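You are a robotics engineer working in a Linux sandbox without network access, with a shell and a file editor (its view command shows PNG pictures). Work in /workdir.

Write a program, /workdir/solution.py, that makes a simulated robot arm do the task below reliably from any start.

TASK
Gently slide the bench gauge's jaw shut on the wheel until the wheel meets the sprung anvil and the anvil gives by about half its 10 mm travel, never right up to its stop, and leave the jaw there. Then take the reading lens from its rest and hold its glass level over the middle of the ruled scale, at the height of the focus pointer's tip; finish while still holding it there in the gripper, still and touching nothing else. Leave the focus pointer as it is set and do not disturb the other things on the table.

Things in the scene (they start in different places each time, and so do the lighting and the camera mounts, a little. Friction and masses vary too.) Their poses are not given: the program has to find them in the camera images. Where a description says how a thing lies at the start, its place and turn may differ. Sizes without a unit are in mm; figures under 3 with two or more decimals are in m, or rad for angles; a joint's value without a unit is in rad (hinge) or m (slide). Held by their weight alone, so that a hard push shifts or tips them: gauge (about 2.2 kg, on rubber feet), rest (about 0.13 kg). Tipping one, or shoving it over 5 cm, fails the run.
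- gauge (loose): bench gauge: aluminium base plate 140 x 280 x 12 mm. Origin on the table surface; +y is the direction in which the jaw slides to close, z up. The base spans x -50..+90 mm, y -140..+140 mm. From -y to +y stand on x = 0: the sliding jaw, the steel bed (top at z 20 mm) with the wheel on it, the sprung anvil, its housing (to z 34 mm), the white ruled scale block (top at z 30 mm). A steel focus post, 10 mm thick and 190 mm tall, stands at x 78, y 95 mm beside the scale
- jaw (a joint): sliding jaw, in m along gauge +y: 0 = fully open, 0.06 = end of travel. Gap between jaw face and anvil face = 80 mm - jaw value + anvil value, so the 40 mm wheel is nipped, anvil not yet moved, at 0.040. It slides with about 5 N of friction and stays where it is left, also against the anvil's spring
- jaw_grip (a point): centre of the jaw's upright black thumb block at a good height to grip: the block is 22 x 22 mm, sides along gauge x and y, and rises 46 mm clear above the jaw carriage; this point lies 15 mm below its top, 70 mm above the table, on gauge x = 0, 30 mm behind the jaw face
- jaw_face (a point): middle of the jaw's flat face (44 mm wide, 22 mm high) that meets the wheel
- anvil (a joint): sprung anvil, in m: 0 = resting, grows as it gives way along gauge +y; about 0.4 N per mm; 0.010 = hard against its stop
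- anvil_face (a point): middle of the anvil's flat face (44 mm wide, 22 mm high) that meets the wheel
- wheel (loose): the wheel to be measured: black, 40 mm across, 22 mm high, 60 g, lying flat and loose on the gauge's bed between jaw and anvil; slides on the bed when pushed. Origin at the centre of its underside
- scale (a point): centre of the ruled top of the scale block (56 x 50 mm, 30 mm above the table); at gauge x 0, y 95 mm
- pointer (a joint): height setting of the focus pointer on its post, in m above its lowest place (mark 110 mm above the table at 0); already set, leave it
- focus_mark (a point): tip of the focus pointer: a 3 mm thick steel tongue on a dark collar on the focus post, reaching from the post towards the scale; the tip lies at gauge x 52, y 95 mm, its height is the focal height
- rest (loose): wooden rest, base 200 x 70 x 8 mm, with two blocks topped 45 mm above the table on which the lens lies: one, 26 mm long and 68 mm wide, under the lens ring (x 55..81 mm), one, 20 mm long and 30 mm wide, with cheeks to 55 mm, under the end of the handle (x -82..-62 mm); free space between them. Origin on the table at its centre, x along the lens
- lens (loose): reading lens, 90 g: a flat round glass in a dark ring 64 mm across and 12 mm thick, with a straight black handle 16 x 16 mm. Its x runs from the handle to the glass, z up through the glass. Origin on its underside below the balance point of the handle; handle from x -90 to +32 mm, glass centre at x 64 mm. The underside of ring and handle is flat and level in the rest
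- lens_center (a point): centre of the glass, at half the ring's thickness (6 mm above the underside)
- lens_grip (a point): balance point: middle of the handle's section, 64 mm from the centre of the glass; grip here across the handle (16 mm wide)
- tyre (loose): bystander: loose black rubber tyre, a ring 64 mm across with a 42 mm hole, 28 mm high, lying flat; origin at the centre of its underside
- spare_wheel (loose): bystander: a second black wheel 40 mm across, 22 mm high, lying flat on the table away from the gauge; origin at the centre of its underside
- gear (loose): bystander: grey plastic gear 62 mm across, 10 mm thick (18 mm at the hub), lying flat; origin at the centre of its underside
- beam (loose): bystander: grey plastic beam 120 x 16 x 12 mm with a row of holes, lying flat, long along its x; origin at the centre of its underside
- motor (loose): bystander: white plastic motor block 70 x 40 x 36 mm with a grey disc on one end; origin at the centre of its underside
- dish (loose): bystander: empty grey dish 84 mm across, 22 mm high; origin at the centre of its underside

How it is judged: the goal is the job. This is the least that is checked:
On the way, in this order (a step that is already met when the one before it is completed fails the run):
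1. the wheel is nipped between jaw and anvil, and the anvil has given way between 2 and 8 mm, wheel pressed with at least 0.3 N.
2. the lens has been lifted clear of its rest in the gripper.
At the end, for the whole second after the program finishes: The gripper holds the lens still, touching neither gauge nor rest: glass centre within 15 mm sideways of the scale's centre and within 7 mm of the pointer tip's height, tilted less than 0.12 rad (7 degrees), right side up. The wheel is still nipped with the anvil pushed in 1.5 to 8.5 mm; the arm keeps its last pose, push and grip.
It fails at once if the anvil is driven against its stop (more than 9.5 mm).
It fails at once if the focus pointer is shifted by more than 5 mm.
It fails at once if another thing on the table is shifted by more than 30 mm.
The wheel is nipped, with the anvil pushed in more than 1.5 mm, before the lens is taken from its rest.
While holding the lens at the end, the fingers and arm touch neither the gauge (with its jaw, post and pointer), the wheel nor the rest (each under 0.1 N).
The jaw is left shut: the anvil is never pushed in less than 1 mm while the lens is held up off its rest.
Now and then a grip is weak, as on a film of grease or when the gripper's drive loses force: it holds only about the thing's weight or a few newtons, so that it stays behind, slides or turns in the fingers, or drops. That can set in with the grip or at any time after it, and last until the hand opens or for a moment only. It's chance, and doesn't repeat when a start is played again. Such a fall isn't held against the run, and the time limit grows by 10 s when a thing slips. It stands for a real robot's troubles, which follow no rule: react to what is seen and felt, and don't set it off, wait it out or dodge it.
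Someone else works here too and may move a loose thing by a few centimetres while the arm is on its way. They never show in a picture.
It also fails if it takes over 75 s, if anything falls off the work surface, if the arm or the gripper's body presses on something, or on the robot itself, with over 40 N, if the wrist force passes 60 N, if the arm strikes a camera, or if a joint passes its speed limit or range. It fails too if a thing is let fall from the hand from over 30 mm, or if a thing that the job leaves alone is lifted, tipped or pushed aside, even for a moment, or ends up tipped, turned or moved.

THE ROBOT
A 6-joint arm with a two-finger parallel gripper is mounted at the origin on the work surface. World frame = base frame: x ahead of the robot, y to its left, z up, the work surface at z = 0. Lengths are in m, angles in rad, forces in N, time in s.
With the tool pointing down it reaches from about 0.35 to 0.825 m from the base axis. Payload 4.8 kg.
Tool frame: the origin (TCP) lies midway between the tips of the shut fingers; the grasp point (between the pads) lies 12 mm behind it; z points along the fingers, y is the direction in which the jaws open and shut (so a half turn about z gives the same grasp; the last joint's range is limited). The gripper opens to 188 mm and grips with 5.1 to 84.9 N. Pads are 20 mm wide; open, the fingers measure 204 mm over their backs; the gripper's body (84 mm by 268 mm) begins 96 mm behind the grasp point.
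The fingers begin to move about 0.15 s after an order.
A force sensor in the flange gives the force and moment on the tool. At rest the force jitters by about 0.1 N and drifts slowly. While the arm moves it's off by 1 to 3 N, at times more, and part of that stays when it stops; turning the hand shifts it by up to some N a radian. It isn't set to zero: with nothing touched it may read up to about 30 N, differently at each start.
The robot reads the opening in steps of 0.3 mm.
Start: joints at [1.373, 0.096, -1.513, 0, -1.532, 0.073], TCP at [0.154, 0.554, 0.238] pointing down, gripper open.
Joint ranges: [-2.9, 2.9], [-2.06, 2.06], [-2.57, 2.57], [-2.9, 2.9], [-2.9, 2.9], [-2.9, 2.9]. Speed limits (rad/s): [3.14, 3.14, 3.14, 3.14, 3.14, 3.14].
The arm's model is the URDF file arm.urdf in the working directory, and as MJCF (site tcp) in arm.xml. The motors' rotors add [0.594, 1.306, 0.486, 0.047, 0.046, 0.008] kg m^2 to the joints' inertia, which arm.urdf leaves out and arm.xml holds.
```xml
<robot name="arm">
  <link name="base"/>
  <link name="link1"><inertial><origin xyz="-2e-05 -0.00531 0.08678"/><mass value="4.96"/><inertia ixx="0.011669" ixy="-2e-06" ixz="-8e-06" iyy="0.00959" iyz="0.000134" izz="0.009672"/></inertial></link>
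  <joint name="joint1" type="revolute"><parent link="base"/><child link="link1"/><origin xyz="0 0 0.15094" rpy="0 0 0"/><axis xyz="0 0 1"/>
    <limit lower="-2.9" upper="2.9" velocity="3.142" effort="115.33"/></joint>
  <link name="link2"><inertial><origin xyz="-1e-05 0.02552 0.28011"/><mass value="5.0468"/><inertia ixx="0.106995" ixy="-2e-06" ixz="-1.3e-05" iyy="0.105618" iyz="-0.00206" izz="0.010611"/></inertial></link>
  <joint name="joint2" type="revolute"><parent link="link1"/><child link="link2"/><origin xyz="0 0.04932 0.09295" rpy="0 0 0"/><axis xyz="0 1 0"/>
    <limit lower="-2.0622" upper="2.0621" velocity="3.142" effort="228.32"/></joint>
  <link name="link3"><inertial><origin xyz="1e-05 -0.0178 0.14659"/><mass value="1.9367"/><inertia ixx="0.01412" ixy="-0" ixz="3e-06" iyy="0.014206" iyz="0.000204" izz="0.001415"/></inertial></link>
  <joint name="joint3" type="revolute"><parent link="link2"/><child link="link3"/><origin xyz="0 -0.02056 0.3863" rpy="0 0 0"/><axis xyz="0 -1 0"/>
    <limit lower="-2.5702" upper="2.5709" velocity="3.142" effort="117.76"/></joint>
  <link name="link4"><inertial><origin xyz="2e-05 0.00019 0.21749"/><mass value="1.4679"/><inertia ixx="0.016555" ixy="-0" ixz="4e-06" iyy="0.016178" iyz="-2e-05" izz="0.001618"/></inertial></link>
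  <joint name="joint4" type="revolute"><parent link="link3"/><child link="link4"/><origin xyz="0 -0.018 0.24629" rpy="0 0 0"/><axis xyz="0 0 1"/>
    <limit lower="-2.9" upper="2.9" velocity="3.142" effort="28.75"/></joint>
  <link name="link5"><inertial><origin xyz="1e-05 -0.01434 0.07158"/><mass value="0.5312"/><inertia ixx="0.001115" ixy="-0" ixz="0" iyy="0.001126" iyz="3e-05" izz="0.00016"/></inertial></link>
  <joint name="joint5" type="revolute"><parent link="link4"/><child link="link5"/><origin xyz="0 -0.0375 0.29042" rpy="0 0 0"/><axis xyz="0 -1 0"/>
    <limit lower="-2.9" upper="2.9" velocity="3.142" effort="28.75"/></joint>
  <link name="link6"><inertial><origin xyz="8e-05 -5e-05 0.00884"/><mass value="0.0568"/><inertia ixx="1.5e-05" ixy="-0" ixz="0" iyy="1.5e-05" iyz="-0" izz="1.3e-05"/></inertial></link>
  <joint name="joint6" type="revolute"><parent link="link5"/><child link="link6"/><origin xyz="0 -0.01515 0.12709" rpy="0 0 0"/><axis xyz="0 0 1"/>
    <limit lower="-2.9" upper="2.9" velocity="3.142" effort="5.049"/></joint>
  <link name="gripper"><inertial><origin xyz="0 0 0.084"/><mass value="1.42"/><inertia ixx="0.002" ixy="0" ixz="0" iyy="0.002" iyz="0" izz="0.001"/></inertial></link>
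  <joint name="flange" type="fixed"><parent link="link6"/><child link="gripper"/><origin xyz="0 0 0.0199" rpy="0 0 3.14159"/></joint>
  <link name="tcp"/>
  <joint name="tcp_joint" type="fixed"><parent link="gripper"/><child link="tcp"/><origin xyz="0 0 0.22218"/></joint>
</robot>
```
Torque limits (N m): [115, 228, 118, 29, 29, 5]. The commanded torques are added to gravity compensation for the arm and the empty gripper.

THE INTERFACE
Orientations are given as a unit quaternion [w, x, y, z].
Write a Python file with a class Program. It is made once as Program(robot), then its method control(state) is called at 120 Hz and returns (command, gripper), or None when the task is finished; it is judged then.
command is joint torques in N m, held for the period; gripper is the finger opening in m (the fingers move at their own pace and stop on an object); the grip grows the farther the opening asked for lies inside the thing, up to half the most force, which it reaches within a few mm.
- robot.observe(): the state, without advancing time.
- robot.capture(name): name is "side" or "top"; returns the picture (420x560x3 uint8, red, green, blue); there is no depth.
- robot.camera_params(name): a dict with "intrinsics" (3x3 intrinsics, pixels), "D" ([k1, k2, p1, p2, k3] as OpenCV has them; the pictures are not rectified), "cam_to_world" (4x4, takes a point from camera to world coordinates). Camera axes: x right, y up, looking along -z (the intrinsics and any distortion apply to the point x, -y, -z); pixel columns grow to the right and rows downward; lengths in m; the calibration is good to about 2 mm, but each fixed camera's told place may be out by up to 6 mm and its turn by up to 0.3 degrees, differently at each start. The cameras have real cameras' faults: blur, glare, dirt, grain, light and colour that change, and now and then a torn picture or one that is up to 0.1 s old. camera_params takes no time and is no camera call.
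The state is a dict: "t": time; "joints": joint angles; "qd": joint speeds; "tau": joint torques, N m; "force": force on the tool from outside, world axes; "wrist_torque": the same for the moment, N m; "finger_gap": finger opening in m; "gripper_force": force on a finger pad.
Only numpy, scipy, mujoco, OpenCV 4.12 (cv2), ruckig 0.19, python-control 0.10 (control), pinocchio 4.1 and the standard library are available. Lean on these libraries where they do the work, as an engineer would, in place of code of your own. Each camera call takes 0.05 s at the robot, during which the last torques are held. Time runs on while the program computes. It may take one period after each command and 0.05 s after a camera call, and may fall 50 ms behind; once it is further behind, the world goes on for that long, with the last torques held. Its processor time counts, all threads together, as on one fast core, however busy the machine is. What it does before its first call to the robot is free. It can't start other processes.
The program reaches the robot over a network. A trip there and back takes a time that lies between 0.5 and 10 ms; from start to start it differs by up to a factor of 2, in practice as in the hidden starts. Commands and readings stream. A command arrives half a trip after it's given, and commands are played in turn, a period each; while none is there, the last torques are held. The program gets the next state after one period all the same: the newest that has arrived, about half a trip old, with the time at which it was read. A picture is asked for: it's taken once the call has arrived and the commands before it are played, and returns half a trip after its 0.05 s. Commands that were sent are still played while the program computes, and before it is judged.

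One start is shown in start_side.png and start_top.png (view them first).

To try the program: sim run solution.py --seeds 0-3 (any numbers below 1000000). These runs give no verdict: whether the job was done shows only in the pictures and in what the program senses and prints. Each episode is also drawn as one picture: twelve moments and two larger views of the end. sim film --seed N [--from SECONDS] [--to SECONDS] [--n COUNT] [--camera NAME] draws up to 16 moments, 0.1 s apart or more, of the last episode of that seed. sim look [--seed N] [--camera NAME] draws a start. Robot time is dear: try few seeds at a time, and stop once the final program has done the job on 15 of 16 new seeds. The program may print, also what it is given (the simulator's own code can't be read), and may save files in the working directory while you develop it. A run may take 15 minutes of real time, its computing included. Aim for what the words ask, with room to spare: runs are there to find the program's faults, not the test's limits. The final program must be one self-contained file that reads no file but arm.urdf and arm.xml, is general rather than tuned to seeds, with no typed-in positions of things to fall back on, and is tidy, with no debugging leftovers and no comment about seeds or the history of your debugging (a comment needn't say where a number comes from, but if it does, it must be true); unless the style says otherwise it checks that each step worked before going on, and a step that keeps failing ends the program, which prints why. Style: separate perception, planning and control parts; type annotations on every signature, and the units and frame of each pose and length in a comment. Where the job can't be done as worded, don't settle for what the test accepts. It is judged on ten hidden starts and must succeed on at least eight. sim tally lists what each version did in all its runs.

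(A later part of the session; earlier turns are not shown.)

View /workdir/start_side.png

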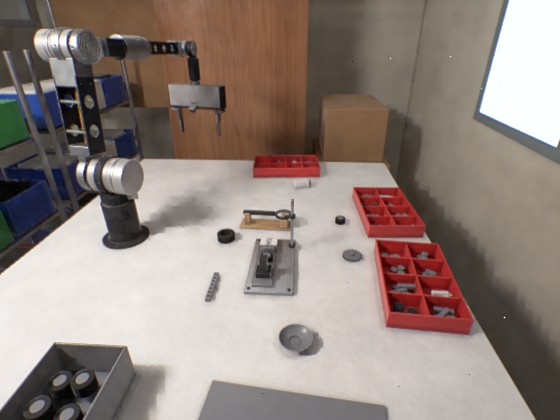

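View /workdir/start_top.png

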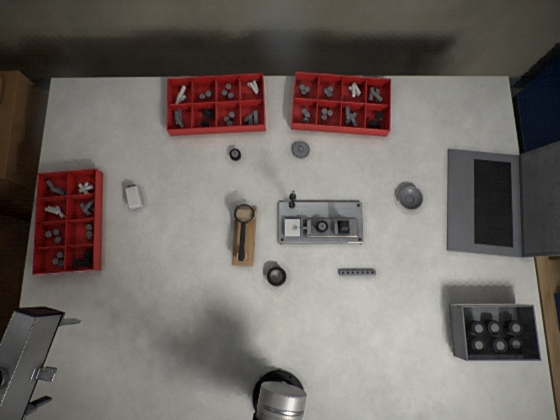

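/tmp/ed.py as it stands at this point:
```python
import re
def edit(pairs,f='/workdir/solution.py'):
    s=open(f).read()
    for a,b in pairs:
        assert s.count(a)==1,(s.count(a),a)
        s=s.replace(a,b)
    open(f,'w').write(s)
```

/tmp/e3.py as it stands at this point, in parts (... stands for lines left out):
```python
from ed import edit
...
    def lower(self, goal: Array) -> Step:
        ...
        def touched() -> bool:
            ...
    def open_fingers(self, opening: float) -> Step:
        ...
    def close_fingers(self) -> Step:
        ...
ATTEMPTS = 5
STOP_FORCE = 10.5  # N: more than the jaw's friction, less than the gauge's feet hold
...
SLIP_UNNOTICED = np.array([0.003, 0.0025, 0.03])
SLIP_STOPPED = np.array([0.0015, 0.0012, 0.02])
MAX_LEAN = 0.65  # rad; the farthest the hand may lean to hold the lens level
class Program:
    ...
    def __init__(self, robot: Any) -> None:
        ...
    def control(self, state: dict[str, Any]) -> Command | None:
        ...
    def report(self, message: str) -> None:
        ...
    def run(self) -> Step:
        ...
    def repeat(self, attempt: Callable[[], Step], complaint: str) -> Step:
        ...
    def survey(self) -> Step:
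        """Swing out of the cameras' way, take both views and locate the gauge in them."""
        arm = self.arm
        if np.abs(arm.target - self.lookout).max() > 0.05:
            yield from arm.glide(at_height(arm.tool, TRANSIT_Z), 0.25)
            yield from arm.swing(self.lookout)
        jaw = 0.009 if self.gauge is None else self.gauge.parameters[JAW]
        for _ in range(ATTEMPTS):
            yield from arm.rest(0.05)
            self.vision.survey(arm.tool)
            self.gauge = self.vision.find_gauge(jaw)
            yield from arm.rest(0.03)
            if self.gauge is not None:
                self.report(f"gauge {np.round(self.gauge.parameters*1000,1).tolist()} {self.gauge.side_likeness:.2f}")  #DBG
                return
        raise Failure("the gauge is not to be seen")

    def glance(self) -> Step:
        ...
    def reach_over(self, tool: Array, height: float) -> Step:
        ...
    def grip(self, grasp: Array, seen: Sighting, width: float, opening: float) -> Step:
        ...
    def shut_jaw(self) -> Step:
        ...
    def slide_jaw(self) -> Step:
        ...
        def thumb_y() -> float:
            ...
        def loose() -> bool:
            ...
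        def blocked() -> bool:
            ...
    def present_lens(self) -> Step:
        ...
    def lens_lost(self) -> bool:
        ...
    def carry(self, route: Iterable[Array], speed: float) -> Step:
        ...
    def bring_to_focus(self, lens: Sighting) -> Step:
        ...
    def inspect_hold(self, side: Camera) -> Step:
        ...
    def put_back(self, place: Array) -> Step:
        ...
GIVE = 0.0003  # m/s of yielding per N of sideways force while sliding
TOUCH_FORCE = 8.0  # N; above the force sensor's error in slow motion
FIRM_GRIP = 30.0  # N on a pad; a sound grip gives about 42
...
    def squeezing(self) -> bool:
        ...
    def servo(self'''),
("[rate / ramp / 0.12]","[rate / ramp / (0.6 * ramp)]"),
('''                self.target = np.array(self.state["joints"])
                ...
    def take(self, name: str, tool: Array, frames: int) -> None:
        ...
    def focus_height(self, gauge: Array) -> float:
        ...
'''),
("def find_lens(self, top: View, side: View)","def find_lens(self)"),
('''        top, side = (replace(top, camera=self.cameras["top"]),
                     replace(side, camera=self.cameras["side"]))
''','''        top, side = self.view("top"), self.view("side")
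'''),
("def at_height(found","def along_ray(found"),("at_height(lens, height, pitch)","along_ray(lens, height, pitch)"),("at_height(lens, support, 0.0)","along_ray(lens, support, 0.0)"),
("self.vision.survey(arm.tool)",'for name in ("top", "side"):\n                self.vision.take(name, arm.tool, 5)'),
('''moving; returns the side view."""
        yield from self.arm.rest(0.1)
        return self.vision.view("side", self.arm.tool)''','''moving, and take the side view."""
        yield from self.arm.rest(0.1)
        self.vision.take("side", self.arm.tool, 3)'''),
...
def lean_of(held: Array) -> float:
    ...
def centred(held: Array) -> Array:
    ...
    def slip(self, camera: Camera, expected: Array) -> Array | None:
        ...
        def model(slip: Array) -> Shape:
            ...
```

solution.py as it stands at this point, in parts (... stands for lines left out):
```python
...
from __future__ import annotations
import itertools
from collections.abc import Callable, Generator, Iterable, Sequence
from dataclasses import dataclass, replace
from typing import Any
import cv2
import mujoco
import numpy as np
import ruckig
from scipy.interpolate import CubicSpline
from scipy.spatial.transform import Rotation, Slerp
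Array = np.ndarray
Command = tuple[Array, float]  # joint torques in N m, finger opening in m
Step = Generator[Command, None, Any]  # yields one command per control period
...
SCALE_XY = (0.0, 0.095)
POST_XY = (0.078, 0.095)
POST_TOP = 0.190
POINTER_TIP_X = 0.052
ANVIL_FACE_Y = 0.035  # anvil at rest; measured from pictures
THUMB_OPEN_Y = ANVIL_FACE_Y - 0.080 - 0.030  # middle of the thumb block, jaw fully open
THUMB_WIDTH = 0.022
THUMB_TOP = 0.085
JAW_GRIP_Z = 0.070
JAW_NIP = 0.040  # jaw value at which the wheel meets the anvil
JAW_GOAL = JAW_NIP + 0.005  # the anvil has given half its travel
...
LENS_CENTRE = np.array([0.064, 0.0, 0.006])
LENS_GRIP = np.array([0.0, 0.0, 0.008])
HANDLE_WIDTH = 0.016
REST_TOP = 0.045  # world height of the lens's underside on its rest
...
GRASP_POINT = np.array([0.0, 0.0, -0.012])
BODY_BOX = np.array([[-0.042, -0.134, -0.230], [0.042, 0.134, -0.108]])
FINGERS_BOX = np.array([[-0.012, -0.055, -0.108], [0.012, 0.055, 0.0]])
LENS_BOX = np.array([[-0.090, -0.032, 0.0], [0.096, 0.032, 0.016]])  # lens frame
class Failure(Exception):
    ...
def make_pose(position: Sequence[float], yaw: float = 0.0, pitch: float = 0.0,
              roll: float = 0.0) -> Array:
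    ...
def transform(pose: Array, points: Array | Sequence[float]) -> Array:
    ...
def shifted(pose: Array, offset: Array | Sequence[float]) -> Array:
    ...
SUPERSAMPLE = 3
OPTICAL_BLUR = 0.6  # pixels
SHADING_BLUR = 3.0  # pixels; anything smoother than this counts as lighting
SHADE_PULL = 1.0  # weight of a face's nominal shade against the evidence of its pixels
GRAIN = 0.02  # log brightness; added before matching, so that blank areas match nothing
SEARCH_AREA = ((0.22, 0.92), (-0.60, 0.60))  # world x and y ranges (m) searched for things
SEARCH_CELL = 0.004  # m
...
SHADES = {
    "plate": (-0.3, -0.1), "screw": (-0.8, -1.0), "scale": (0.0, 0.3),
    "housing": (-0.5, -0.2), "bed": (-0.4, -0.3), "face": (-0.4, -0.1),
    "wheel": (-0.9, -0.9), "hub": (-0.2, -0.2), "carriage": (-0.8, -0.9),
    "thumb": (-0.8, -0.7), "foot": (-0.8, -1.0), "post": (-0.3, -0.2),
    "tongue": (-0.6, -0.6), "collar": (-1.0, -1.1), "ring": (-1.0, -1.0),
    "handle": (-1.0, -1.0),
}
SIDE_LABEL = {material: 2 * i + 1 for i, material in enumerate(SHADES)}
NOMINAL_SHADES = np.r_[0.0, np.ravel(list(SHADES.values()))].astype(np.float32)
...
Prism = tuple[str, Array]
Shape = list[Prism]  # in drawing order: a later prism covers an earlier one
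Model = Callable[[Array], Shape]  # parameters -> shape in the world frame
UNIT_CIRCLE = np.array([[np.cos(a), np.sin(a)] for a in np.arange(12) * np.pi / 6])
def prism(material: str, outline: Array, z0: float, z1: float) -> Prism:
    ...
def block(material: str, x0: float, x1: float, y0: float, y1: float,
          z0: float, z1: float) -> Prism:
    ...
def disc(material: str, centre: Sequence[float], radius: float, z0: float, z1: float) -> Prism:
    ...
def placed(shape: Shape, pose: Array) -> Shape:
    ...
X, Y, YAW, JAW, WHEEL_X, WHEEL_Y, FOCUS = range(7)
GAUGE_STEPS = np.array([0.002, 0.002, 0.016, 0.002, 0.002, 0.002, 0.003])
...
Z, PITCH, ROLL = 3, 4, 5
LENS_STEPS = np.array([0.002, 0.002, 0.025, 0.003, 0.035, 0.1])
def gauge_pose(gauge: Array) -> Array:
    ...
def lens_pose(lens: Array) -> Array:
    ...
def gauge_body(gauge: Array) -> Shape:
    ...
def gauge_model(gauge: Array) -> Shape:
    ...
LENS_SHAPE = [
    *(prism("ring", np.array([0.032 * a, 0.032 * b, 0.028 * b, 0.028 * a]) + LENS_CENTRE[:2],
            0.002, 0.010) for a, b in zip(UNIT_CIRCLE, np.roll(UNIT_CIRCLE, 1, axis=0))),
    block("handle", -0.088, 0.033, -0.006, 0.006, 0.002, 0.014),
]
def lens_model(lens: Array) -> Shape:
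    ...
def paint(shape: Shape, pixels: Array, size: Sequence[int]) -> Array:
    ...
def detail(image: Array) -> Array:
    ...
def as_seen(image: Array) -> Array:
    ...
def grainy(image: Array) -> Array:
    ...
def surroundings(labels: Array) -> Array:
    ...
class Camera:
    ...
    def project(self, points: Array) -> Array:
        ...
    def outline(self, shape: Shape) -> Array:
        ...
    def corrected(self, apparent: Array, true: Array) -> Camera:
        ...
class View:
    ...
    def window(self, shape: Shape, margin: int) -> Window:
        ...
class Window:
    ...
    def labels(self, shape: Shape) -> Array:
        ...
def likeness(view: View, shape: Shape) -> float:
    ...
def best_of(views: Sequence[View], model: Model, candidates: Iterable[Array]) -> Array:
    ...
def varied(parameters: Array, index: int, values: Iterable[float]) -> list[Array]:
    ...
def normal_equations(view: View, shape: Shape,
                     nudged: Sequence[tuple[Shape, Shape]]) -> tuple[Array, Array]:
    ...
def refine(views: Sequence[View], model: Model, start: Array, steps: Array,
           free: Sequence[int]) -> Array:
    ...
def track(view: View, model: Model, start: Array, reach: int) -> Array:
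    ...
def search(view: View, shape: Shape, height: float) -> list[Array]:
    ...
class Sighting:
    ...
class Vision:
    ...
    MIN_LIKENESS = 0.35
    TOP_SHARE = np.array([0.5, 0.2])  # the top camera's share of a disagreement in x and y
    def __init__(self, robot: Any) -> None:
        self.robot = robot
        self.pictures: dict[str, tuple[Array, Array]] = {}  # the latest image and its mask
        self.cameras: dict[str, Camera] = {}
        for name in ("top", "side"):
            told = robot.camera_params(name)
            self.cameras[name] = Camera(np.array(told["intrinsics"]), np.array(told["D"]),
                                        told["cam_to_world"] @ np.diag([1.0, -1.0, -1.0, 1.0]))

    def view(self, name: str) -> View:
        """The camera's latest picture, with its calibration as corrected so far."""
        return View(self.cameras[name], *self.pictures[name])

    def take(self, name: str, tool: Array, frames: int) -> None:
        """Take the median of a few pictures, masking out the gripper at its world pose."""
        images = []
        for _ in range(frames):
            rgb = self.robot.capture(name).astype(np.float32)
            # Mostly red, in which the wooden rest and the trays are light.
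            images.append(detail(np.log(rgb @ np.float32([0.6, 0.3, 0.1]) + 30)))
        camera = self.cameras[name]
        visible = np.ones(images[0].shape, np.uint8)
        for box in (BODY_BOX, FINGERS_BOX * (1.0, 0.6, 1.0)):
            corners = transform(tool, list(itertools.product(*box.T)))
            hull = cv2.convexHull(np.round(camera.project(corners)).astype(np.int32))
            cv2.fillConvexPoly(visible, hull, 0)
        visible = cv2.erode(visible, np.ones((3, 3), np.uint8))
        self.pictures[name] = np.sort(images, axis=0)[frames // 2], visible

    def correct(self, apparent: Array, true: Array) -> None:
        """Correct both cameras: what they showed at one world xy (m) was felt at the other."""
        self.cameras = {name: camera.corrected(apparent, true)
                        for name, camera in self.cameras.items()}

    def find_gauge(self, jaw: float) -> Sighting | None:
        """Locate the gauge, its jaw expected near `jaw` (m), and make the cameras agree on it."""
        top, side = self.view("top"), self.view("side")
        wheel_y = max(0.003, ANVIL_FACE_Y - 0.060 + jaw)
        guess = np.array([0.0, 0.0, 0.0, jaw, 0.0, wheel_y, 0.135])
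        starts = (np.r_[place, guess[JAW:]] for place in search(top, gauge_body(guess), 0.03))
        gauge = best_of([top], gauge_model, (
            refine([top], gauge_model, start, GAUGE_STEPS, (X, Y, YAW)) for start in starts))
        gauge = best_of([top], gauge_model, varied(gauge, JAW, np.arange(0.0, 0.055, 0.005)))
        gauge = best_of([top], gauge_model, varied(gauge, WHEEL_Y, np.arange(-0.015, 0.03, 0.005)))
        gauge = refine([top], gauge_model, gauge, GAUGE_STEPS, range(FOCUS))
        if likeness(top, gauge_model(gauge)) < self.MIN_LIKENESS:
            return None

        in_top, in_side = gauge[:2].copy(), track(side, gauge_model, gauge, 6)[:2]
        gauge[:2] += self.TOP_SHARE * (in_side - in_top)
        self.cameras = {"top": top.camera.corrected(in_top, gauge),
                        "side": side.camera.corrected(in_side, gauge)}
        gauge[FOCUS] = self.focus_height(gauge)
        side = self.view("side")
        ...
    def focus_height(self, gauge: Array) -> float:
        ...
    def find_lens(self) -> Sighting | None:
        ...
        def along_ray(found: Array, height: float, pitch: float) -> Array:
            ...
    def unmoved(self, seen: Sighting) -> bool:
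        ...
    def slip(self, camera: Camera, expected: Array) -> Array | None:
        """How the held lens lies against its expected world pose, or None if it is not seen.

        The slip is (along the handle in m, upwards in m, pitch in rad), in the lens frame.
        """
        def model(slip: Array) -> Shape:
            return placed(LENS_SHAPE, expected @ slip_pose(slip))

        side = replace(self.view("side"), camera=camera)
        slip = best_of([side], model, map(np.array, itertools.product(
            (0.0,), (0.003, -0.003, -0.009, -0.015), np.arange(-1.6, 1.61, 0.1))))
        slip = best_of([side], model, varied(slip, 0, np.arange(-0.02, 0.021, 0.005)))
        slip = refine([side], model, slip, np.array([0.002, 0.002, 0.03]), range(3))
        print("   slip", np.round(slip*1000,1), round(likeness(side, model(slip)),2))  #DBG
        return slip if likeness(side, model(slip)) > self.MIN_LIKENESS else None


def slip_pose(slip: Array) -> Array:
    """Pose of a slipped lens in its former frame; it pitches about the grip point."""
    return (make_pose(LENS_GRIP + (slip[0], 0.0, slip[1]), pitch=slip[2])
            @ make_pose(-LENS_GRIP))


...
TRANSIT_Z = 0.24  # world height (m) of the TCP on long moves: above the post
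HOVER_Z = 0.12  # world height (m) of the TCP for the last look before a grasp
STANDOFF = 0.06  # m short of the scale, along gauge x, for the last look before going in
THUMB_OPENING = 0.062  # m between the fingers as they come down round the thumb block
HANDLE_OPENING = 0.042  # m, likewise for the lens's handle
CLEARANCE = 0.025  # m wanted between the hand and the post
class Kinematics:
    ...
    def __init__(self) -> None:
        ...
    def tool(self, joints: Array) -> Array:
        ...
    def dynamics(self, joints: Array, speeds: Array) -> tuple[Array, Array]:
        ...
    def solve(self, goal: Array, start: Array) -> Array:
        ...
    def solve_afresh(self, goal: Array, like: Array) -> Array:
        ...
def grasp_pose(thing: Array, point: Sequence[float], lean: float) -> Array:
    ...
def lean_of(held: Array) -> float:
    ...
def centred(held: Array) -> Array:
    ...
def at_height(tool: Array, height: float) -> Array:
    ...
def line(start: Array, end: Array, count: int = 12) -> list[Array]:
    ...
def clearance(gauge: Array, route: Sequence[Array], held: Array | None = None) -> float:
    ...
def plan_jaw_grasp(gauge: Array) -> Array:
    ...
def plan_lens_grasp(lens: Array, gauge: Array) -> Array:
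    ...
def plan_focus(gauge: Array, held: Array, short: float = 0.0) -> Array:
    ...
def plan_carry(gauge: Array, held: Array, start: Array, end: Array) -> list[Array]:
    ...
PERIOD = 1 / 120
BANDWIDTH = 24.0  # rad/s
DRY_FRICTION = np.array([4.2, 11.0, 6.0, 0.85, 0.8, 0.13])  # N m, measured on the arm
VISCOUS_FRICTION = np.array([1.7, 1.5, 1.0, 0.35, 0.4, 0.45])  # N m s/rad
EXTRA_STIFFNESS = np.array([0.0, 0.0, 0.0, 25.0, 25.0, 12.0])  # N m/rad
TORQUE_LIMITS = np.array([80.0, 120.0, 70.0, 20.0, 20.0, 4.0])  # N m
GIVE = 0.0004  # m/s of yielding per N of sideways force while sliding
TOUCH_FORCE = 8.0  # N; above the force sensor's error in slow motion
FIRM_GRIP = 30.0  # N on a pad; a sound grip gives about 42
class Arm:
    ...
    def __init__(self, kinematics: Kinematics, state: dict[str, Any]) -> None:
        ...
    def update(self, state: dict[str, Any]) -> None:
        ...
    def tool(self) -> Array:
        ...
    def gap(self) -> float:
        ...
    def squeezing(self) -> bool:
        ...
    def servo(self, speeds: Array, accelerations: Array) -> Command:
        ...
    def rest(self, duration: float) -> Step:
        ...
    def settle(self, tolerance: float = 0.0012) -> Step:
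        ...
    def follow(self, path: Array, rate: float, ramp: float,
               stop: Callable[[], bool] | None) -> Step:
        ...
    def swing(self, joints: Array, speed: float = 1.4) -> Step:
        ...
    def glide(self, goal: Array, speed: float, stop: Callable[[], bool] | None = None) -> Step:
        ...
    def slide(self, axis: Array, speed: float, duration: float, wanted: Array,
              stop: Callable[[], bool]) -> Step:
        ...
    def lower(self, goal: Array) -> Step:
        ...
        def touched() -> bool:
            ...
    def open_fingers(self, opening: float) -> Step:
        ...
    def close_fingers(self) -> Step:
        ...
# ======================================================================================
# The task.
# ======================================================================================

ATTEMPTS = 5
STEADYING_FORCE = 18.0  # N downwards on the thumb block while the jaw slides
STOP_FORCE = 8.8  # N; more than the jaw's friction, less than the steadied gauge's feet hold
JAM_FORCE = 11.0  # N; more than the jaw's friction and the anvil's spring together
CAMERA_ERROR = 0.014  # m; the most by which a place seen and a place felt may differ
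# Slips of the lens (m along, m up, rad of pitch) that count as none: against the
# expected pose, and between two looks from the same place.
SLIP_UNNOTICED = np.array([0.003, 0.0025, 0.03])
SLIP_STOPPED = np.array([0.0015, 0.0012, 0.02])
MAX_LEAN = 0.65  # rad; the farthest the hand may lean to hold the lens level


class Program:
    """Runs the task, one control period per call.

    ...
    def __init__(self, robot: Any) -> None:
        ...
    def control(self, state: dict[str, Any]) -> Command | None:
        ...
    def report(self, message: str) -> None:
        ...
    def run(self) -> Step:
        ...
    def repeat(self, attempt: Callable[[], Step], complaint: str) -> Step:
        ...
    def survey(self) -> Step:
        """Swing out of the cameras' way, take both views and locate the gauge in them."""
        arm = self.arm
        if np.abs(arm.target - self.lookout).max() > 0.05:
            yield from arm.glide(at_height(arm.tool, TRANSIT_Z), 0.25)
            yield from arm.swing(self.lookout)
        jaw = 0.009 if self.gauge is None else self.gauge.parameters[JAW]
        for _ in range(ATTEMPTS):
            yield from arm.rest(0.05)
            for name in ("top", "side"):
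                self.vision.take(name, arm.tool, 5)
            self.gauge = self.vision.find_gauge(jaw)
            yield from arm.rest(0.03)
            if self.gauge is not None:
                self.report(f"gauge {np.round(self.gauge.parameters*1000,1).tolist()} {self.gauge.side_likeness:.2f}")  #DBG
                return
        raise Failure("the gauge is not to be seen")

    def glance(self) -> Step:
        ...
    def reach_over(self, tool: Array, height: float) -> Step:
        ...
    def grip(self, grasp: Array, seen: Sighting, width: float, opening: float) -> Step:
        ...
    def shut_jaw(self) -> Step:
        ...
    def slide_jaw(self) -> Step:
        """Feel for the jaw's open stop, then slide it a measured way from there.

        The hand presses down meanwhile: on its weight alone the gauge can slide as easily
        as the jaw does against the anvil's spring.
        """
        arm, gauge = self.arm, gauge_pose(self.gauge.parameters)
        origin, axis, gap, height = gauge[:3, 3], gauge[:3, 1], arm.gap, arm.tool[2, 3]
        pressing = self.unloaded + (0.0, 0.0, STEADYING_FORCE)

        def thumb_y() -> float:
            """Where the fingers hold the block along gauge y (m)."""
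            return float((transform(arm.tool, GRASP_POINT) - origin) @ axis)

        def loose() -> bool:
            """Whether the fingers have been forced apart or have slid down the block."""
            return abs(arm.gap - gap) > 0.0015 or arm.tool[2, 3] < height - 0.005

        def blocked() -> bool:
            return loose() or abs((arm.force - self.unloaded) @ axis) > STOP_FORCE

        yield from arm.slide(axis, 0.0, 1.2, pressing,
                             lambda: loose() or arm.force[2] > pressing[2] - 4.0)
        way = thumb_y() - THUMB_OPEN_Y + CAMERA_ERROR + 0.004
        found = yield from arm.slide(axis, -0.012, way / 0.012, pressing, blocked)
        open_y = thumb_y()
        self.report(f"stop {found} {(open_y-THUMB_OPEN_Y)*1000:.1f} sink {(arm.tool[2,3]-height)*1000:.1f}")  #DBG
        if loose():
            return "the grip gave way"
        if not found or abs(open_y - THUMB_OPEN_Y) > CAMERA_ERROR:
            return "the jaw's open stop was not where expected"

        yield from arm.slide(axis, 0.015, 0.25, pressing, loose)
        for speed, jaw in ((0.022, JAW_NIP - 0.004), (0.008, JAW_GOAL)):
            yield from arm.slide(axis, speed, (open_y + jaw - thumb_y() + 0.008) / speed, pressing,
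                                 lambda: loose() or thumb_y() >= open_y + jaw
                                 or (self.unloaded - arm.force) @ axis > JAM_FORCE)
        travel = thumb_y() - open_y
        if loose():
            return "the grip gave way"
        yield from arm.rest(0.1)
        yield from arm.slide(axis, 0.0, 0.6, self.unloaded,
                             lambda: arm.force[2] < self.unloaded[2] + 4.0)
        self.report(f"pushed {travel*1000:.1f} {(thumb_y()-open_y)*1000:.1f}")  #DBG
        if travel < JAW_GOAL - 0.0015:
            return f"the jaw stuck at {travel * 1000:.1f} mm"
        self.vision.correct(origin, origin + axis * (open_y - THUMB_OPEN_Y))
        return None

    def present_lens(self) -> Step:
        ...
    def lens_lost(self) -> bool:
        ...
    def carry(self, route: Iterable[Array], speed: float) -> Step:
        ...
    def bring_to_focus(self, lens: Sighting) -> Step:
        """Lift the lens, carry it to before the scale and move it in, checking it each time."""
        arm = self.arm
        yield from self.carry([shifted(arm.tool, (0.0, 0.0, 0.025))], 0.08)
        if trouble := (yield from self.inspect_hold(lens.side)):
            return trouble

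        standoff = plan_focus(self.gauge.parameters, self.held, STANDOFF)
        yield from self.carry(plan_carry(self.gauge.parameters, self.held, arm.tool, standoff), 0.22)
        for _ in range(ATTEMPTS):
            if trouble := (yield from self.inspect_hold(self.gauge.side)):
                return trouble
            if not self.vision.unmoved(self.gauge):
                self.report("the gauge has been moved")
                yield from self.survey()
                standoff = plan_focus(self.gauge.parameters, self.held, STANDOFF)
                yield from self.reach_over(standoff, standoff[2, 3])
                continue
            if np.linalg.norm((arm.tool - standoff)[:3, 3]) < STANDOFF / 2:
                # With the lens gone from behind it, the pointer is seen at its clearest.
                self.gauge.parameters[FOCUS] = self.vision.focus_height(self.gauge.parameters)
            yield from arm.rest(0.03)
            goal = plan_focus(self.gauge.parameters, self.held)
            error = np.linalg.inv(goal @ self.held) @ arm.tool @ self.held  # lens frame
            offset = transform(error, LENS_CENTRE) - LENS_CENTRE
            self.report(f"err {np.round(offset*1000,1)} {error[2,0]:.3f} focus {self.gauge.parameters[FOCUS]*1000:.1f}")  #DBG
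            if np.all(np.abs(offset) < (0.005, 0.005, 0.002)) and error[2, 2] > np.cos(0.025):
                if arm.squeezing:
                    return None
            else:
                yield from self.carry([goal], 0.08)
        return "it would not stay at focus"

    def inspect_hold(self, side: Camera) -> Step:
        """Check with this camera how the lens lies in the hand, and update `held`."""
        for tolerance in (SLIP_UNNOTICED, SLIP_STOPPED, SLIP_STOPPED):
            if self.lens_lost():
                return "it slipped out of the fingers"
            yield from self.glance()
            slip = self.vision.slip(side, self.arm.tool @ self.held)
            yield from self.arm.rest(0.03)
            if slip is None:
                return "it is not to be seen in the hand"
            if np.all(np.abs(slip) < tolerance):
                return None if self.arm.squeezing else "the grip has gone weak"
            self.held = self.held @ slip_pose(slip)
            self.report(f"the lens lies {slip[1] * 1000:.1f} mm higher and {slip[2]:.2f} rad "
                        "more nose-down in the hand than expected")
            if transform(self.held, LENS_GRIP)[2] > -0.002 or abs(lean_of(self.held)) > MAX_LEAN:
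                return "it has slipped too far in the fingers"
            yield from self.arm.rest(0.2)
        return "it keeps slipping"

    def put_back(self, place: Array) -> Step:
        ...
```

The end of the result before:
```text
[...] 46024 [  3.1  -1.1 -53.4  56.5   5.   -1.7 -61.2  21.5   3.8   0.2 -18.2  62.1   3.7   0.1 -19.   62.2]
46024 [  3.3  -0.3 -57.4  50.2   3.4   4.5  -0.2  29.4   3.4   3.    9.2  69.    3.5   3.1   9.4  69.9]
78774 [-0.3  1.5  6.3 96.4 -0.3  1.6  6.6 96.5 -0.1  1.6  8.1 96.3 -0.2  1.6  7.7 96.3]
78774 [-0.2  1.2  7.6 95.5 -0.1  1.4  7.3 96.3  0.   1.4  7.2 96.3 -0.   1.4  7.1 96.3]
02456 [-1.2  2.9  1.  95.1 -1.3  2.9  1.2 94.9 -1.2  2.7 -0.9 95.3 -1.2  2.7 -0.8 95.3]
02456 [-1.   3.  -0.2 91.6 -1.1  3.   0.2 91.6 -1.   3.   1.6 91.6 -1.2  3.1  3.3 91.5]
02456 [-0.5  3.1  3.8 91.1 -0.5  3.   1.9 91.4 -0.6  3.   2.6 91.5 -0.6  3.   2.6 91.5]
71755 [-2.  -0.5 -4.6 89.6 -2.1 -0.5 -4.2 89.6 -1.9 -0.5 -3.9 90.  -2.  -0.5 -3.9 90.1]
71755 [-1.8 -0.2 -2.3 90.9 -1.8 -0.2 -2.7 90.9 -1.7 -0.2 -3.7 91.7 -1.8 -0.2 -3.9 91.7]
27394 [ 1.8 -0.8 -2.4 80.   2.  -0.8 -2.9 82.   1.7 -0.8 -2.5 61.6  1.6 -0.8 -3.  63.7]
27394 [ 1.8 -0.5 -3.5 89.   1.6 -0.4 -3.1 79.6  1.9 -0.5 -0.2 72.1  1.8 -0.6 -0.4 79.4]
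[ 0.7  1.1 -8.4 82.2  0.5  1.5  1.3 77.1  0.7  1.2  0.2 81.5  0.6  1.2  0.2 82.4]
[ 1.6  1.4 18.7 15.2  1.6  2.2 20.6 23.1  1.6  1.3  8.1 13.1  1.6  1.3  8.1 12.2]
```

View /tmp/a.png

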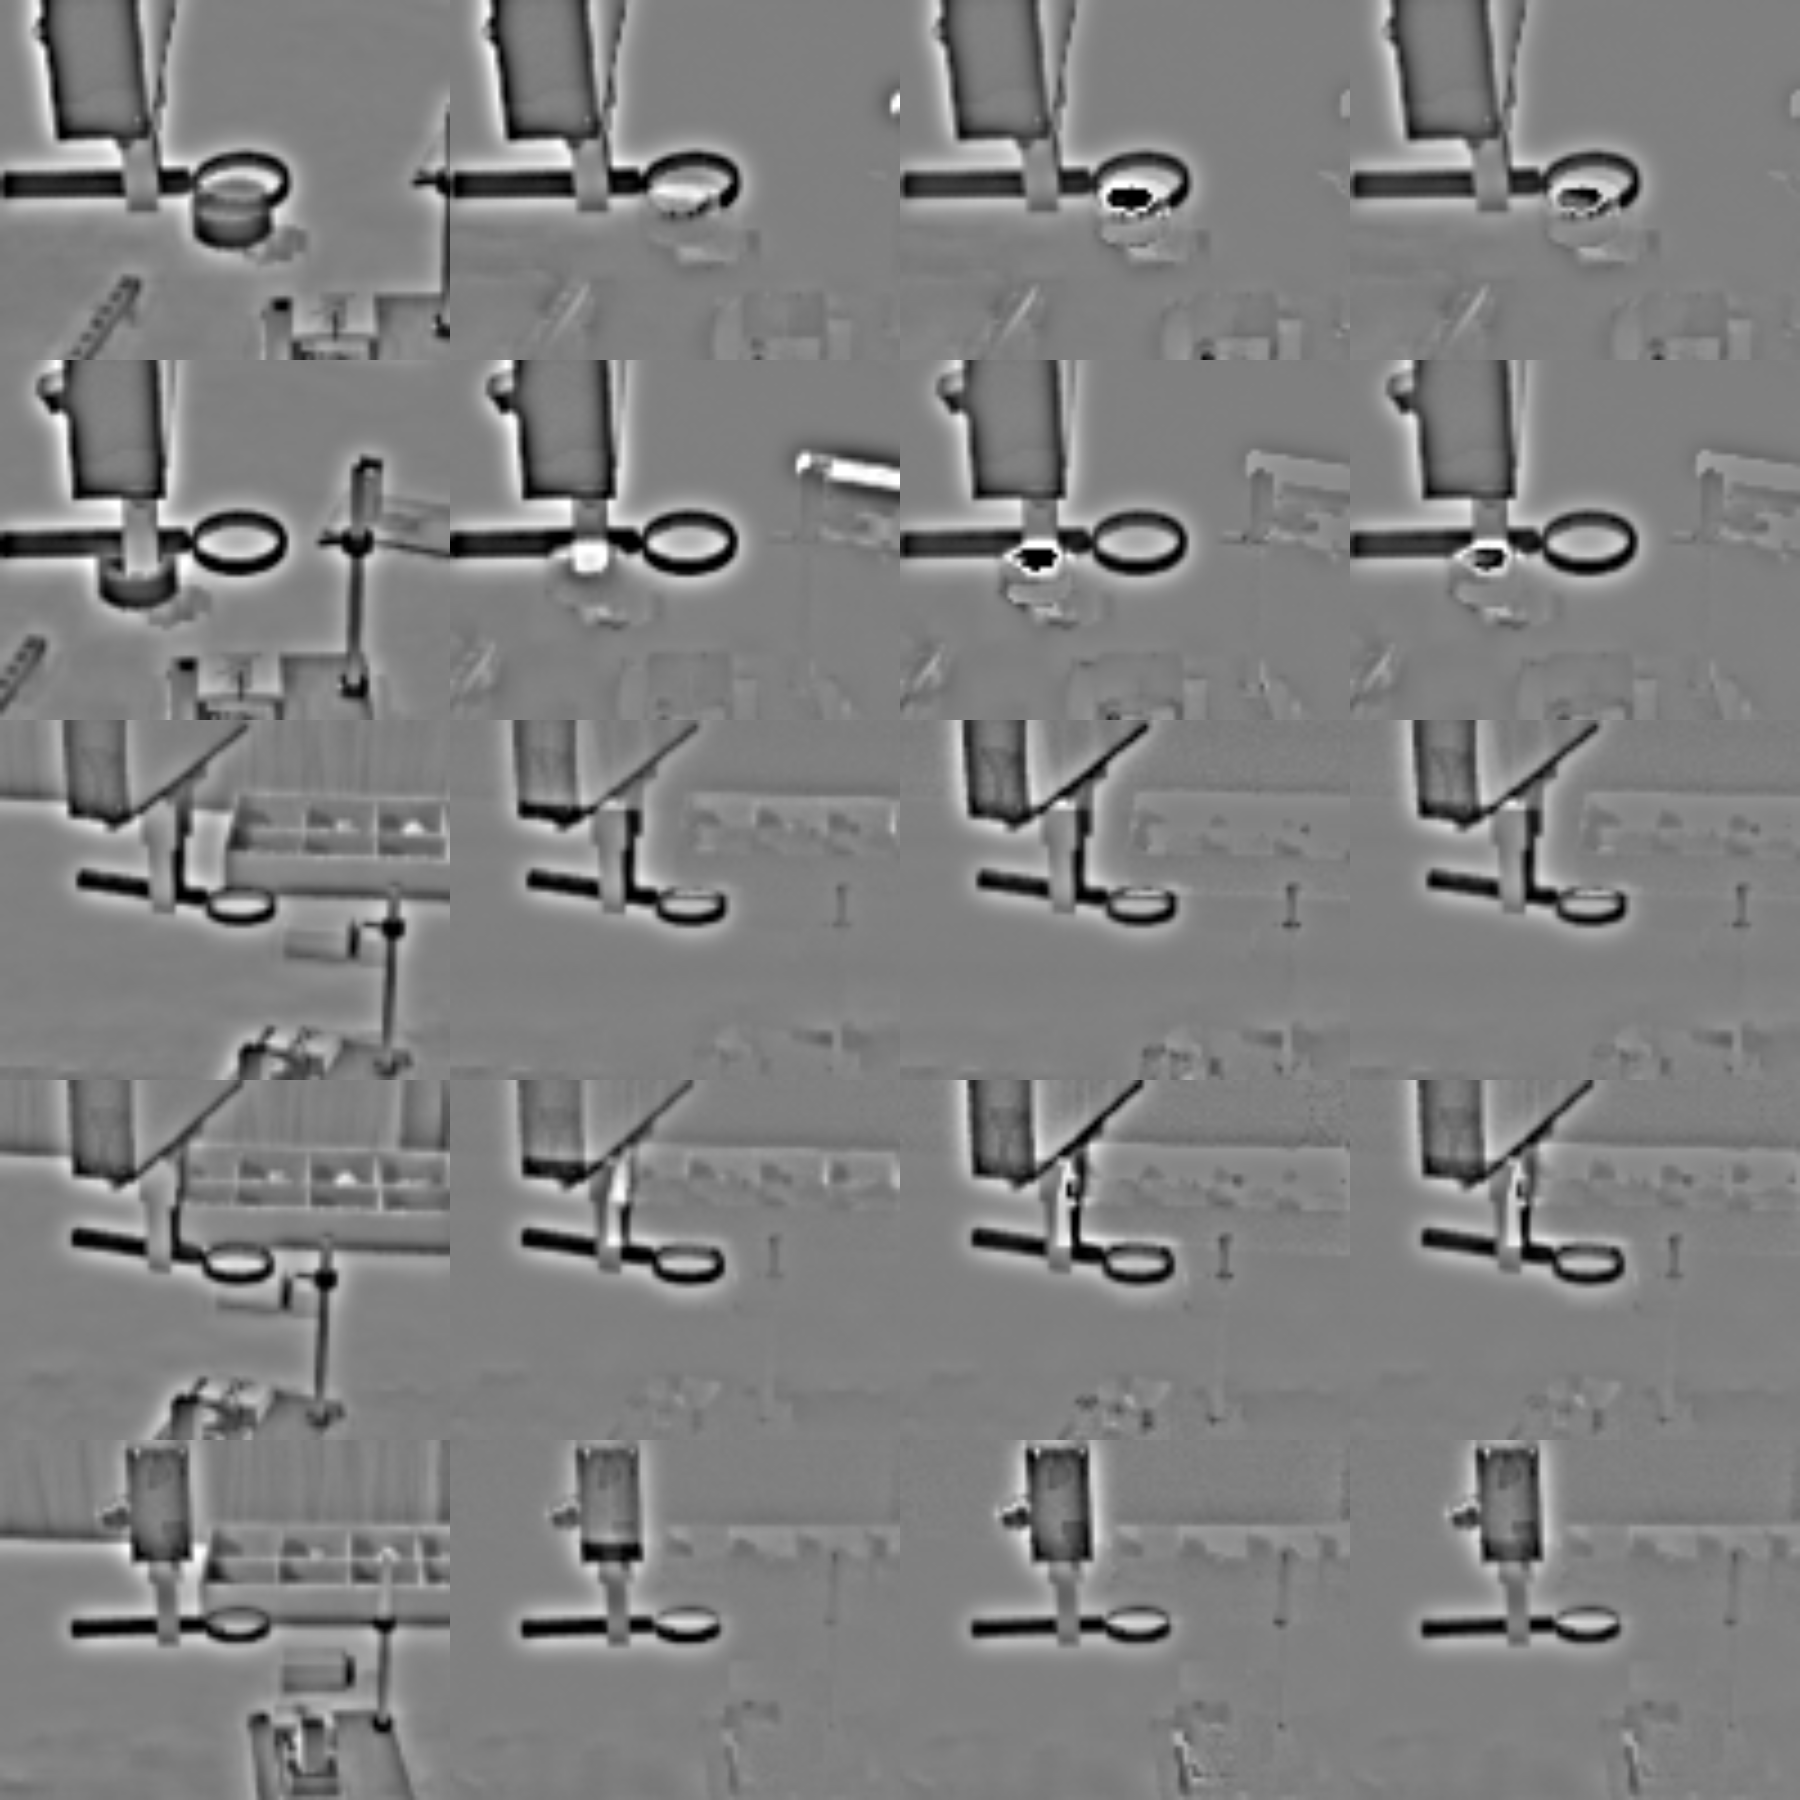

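```bash
cd /workdir; cat > /tmp/e5.py <<'E'
from ed import edit
s=open('/workdir/solution.py').read()
i=s.index('    def view(self');j=s.index('    def correct(')
s=s[:i]+'''    def view(self, name: str) -> View:
        """The camera's latest picture, with its calibration as corrected so far."""
        colours, visible = self.pictures[name]
        # Mostly red, in which the wooden rest and the trays are light.
        brightness = np.log(np.exp(colours) @ np.float32([0.6, 0.3, 0.1]))
        return View(self.cameras[name], detail(brightness), visible)

    def take(self, name: str, tool: Array, frames: int) -> None:
        """Take the median of a few pictures, masking out the gripper at its world pose."""
        images = np.log(np.float32([self.robot.capture(name) for _ in range(frames)]) + 30)
        exposures = images[:, ::8, ::8].mean(axis=(1, 2), keepdims=True)
        colours = np.sort(images - exposures, axis=0)[frames // 2] + exposures.mean(axis=0)
        visible = np.ones(colours.shape[:2], np.uint8)
        for box in (BODY_BOX, FINGERS_BOX * (1.0, 0.6, 1.0)):
            corners = transform(tool, list(itertools.product(*box.T)))
            pixels = np.round(self.cameras[name].project(corners)).astype(np.int32)
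            cv2.fillConvexPoly(visible, cv2.convexHull(pixels), 0)
        self.pictures[name] = colours, cv2.erode(visible, np.ones((3, 3), np.uint8))

    def survey(self, tool: Array) -> None:
        """Take both views with the gripper, at the given world pose, out of the way."""
        for name in self.cameras:
            self.take(name, tool, 5)
        self.backdrop = self.pictures["side"][0]

    def cut_out(self, side: View, shape: Shape) -> View:
        """The side view, reduced to what has come dark in front of the backdrop near a shape."""
        window = side.window(shape, 25)
        (left, top), (right, bottom) = np.clip(
            [window.corner, window.corner + window.size], (0, 0), side.image.shape[::-1])
        now, before = (image[top:bottom, left:right]
                       for image in (self.pictures["side"][0], self.backdrop))
        before = before + np.median(now - before, axis=(0, 1))
        contrast = before - np.percentile(cv2.blur(now, (2, 2)), 3, axis=(0, 1))
        cover = ((before - now) * contrast).sum(axis=2) / ((contrast ** 2).sum(axis=2) + 0.2)
        image = np.zeros_like(side.image)
        image[top:bottom, left:right] = -np.clip(cover, -0.2, 1.1)
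        return replace(side, image=detail(image))

'''+s[j:]
i=s.index('        side = replace(self.view("side"), camera=camera)');j=s.index('def slip_pose')
s=s[:i]+'''        plain = replace(self.view("side"), camera=camera)
        views = [plain, self.cut_out(plain, model(np.zeros(3)))]
        slip = best_of(views[1:], model, map(np.array, itertools.product(
            (0.0,), (0.003, -0.003, -0.009, -0.015), np.arange(-1.6, 1.61, 0.1))))
        slip = best_of(views, model, varied(slip, 0, np.arange(-0.02, 0.021, 0.005)))
        fits = [refine([view], model, slip, np.array([0.002, 0.002, 0.03]), range(3))
                for view in views]
        scores = [likeness(view, model(fit)) for view, fit in zip(views, fits)]
        print("   slip", np.round(np.ravel(fits)*1000,1).tolist(), np.round(scores,2))  #DBG
        return fits[np.argmax(scores)] if max(scores) > self.MIN_LIKENESS else None


'''+s[j:]
open('/workdir/solution.py','w').write(s)
edit([
("  # the latest image and its mask\n","  # latest log colours, visible mask\n        self.backdrop = np.empty(0)  # log colours of the side view without the arm\n"),
('for name in ("top", "side"):\n                self.vision.take(name, arm.tool, 5)',"self.vision.survey(arm.tool)"),
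("        open_y = thumb_y()\n","        open_y = thumb_y() + STOP_GIVE\n"),
("JAM_FORCE =","STOP_GIVE = 0.0006  # m by which stop and pads yield; measured from the spring's onset\nJAM_FORCE ="),
("""# Slips of the lens (m along, m up, rad of pitch) that count as none: against the
# expected pose, and between two looks from the same place.
SLIP_UNNOTICED = np.array([0.003, 0.0025, 0.03])
""","""# Slips of the lens (m along, m up, rad of pitch) that count as none: just after the lift,
# at the gauge, and between two looks from the same place.
SLIP_AT_LIFT = np.array([0.005, 0.005, 0.06])
SLIP_AT_GAUGE = np.array([0.004, 0.0022, 0.03])
"""),
("self.inspect_hold(lens.side)","self.inspect_hold(lens.side, SLIP_AT_LIFT)"),
("self.inspect_hold(self.gauge.side)","self.inspect_hold(self.gauge.side, SLIP_AT_GAUGE)"),
("side: Camera) -> Step:","side: Camera, unnoticed: Array) -> Step:"),
("(SLIP_UNNOTICED, SLIP","(unnoticed, SLIP"),
])
E
PYTHONPATH=/tmp python /tmp/e5.py
cat > dev/inj.py <<'E'

_Q=Program
class Program(_Q):
    """Test only: lets go of the lens a chosen time after the first lens grip."""
    def control(s,st):
        c=super().control(st)
        if c is None: return c
        if not hasattr(s,'_t0') and abs(st['finger_gap']-.016)<.001 and st['gripper_force']>30:
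            s._t0=st['t'];s._dt=DELAYS[int(s.gauge.parameters[0]*1e3/20+s.gauge.parameters[1]*1e3/50)%len(DELAYS)];print('inject',s._dt)
        if hasattr(s,'_t0') and s._dt<st['t']-s._t0<s._dt+LEN: return c[0],GAP
        return c
E
cat > dev/goi.sh <<'E'
cd /workdir; (cat solution.py dev/tail.py; echo "DELAYS,LEN,GAP=$2"; cat dev/inj.py) > dev/injected.py; sim run dev/injected.py --seeds $1
E
F='unmoved|gripped 21|stop True|pushed|peaks'; bash dev/goi.sh 3,6 "[3.8],.3,.019" | grep -Ev "$F"; bash dev/goi.sh 7,10 "[6.2],.3,.019" | grep -Ev "$F"
```

```text
seed 3: stopped at 75.00 s: out of time (75.0 s, 2.97 s of it while the program computed)
  printed:
      0.9 s  gauge [542.9, -287.6, 51.1, 0.0, 0.1, 4.5, 128.3] 0.72
     15.7 s  gauge [542.8, -283.5, 53.5, 44.5, 0.4, 20.8, 129.4] 0.72
     15.7 s  jaw shut; the pictures show the anvil in by 4.5 mm
     15.9 s  lens [500.1, 272.3, -313.7, 45.0, 0.0, 0.0] 0.89
    inject 3.8
     21.2 s  gripped 15.9 42.4 [-0.5 -0.1  0.5]
       slip [1.8, 1.4, 8.8, 1.8, 0.7, 4.7] [0.9  0.83]
     25.9 s  lens: it slipped out of the fingers
     29.8 s  gauge [542.8, -283.5, 54.1, 44.4, 0.4, 20.8, 129.3] 0.72
     30.0 s  lens [422.8, -86.8, -104.6, 0.0, 0.0, 0.0] 0.69
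     36.2 s  gripped 26.5 38.7 [0.7 0.5 0.6]
     37.3 s  gripped 26.5 37.2 [0.8 0.4 0.6]
     37.6 s  lens: the fingers did not close firmly on it
     41.7 s  gauge [542.8, -283.5, 53.4, 44.5, 0.4, 20.8, 129.3] 0.71
     41.9 s  lens [422.7, -91.0, -91.3, 0.0, 0.0, 0.0] 0.71
     48.2 s  gripped 26.5 37.4 [0.5 0.6 0.6]
     49.3 s  gripped 26.5 35.7 [0.6 0.5 0.6]
     49.6 s  lens: the fingers did not close firmly on it
     53.7 s  gauge [542.8, -283.5, 53.4, 44.5, 0.4, 20.8, 129.3] 0.70
     53.9 s  lens [422.6, -95.0, -90.7, 0.0, 0.0, 0.0] 0.68
     60.2 s  gripped 26.5 38.3 [0.7 0.7 0.6]
     61.3 s  gripped 26.5 36.8 [0.8 0.6 0.6]
     61.6 s  lens: the fingers did not close firmly on it
     65.8 s  gauge [542.8, -283.5, 54.1, 44.5, 0.3, 20.9, 129.4] 0.69
     66.1 s  lens [422.0, -98.9, -92.6, 0.0, 0.0, 0.0] 0.68
     72.3 s  gripped 26.5 37.1 [0.5 0.6 0.5]
     73.5 s  gripped 26.5 35.8 [0.6 0.5 0.6]
     73.8 s  lens: the fingers did not close firmly on it
seed 6: ran (39.89 s, 1.78 s of it while the program computed)
  printed:
      1.0 s  gauge [557.8, 67.5, -69.0, 1.3, 4.2, -2.3, 113.9] 0.69
     15.0 s  gauge [557.9, 68.3, -67.7, 45.2, 4.4, 20.2, 114.3] 0.71
     15.0 s  jaw shut; the pictures show the anvil in by 5.2 mm
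     15.2 s  lens [548.2, -200.0, -254.0, 45.0, 0.0, 0.0] 0.88
    inject 3.8
     21.1 s  gripped 15.9 42.4 [0.2 0.  0.6]
       slip [1.2, -12.3, 68.5, 1.5, -6.4, 71.7] [0.59 0.56]
     22.1 s  the lens lies -12.3 mm higher and 0.07 rad more nose-down in the hand than expected
     22.5 s  lens: it has slipped too far in the fingers
     26.5 s  gauge [557.9, 68.4, -67.7, 45.1, 4.1, 20.1, 114.0] 0.71
     26.7 s  lens [548.0, -199.3, -245.8, 45.0, 0.0, 0.0] 0.88
     32.6 s  gripped 15.9 42.4 [0.2 0.1 0.6]
       slip [0.3, 1.2, 3.6, 0.4, 0.6, 2.4] [0.92 0.79]
       slip [-1.2, 0.1, 0.7, -1.2, 0.2, 0.6] [0.96 0.96]
     37.0 s  err [-60.3  -0.7   0.5] 0.000 focus 113.3
       slip [-1.4, 0.4, -0.5, -1.3, 0.4, -0.3] [0.95 0.96]
     38.5 s  err [-1.2  2.5  0. ] -0.000 focus 113.3
     38.5 s  holding the lens at focus, 113 mm up
    /workdir/logs/1799216760268949101.pkl
seed 3 drawn, picture: /workdir/pics/film_38_3.png
seed 6 drawn, picture: /workdir/pics/film_38_6.png
2 run
seed 7: ran (28.15 s, 1.12 s of it while the program computed)
  printed:
      1.0 s  gauge [522.4, -153.5, -157.6, 6.1, -2.9, 1.6, 125.0] 0.70
     15.9 s  gauge [522.7, -152.5, -156.5, 44.3, -2.0, 20.7, 125.2] 0.72
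     15.9 s  jaw shut; the pictures show the anvil in by 4.3 mm
     16.1 s  lens [548.1, 173.2, -42.0, 45.0, 0.0, 0.0] 0.88
    inject 6.2
     21.5 s  gripped 15.9 42.4 [0.1 0.2 0.6]
       slip [0.6, 0.5, 1.9, 0.7, -0.1, 4.0] [0.91 0.86]
       slip [-0.1, -0.3, -3.7, -0.0, -0.3, -5.1] [0.92 0.9 ]
     25.4 s  err [-59.7   1.2   0.1] 0.000 focus 125.3
       slip [-0.3, 0.0, -8.1, -0.2, -0.0, -5.7] [0.92 0.91]
     26.8 s  err [0.  0.3 0.1] 0.001 focus 125.3
     26.8 s  holding the lens at focus, 125 mm up
    /workdir/logs/1799216815853390652.pkl
seed 10: ran (44.68 s, 2.07 s of it while the program computed)
  printed:
      0.9 s  gauge [504.1, 118.9, -211.2, 16.1, -2.5, 5.3, 151.9] 0.66
     16.0 s  gauge [503.6, 116.9, -209.2, 44.5, -2.4, 19.7, 151.7] 0.65
     16.0 s  jaw shut; the pictures show the anvil in by 4.5 mm
     16.2 s  lens [589.1, -223.9, 123.4, 45.0, 0.0, 0.0] 0.91
    inject 6.2
     22.1 s  gripped 15.9 20.4 [0.1 0.1 0.6]
     23.2 s  gripped 15.9 42.4 [0.1 0.  0.5]
       slip [-0.1, 0.6, -0.8, -0.1, 0.4, 1.4] [0.91 0.89]
       slip [1.3, 0.8, -1.3, 1.2, 0.6, 0.8] [0.91 0.84]
     28.3 s  err [-60.2  -1.   -0.4] -0.001 focus 151.8
     29.1 s  lens: it slipped out of the fingers
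     32.5 s  gauge [503.4, 117.2, -210.3, 44.6, -2.4, 19.4, 150.6] 0.62
     32.7 s  lens [387.9, 239.4, -217.6, 4.4, -76.0, 0.0] 0.90
     38.4 s  gripped 15.6 42.4 [-0.   0.2  0.5]
       slip [0.4, 1.4, 12.5, 0.9, 0.7, 18.9] [0.94 0.87]
       slip [-0.0, 1.9, 6.5, -0.2, 1.7, 8.7] [0.9  0.84]
     41.6 s  err [-61.8  -0.7  -0.8] -0.003 focus 151.3
       slip [-0.8, 2.2, 7.9, -0.6, 1.9, 10.0] [0.89 0.95]
     43.3 s  err [ 0.9 -1.4 -0.1] 0.000 focus 151.3
     43.3 s  holding the lens at focus, 151 mm up
    /workdir/logs/1799216839867224858.pkl
seed 7 drawn, picture: /workdir/pics/film_40_7.png
seed 10 drawn, picture: /workdir/pics/film_40_10.png
2 run
```

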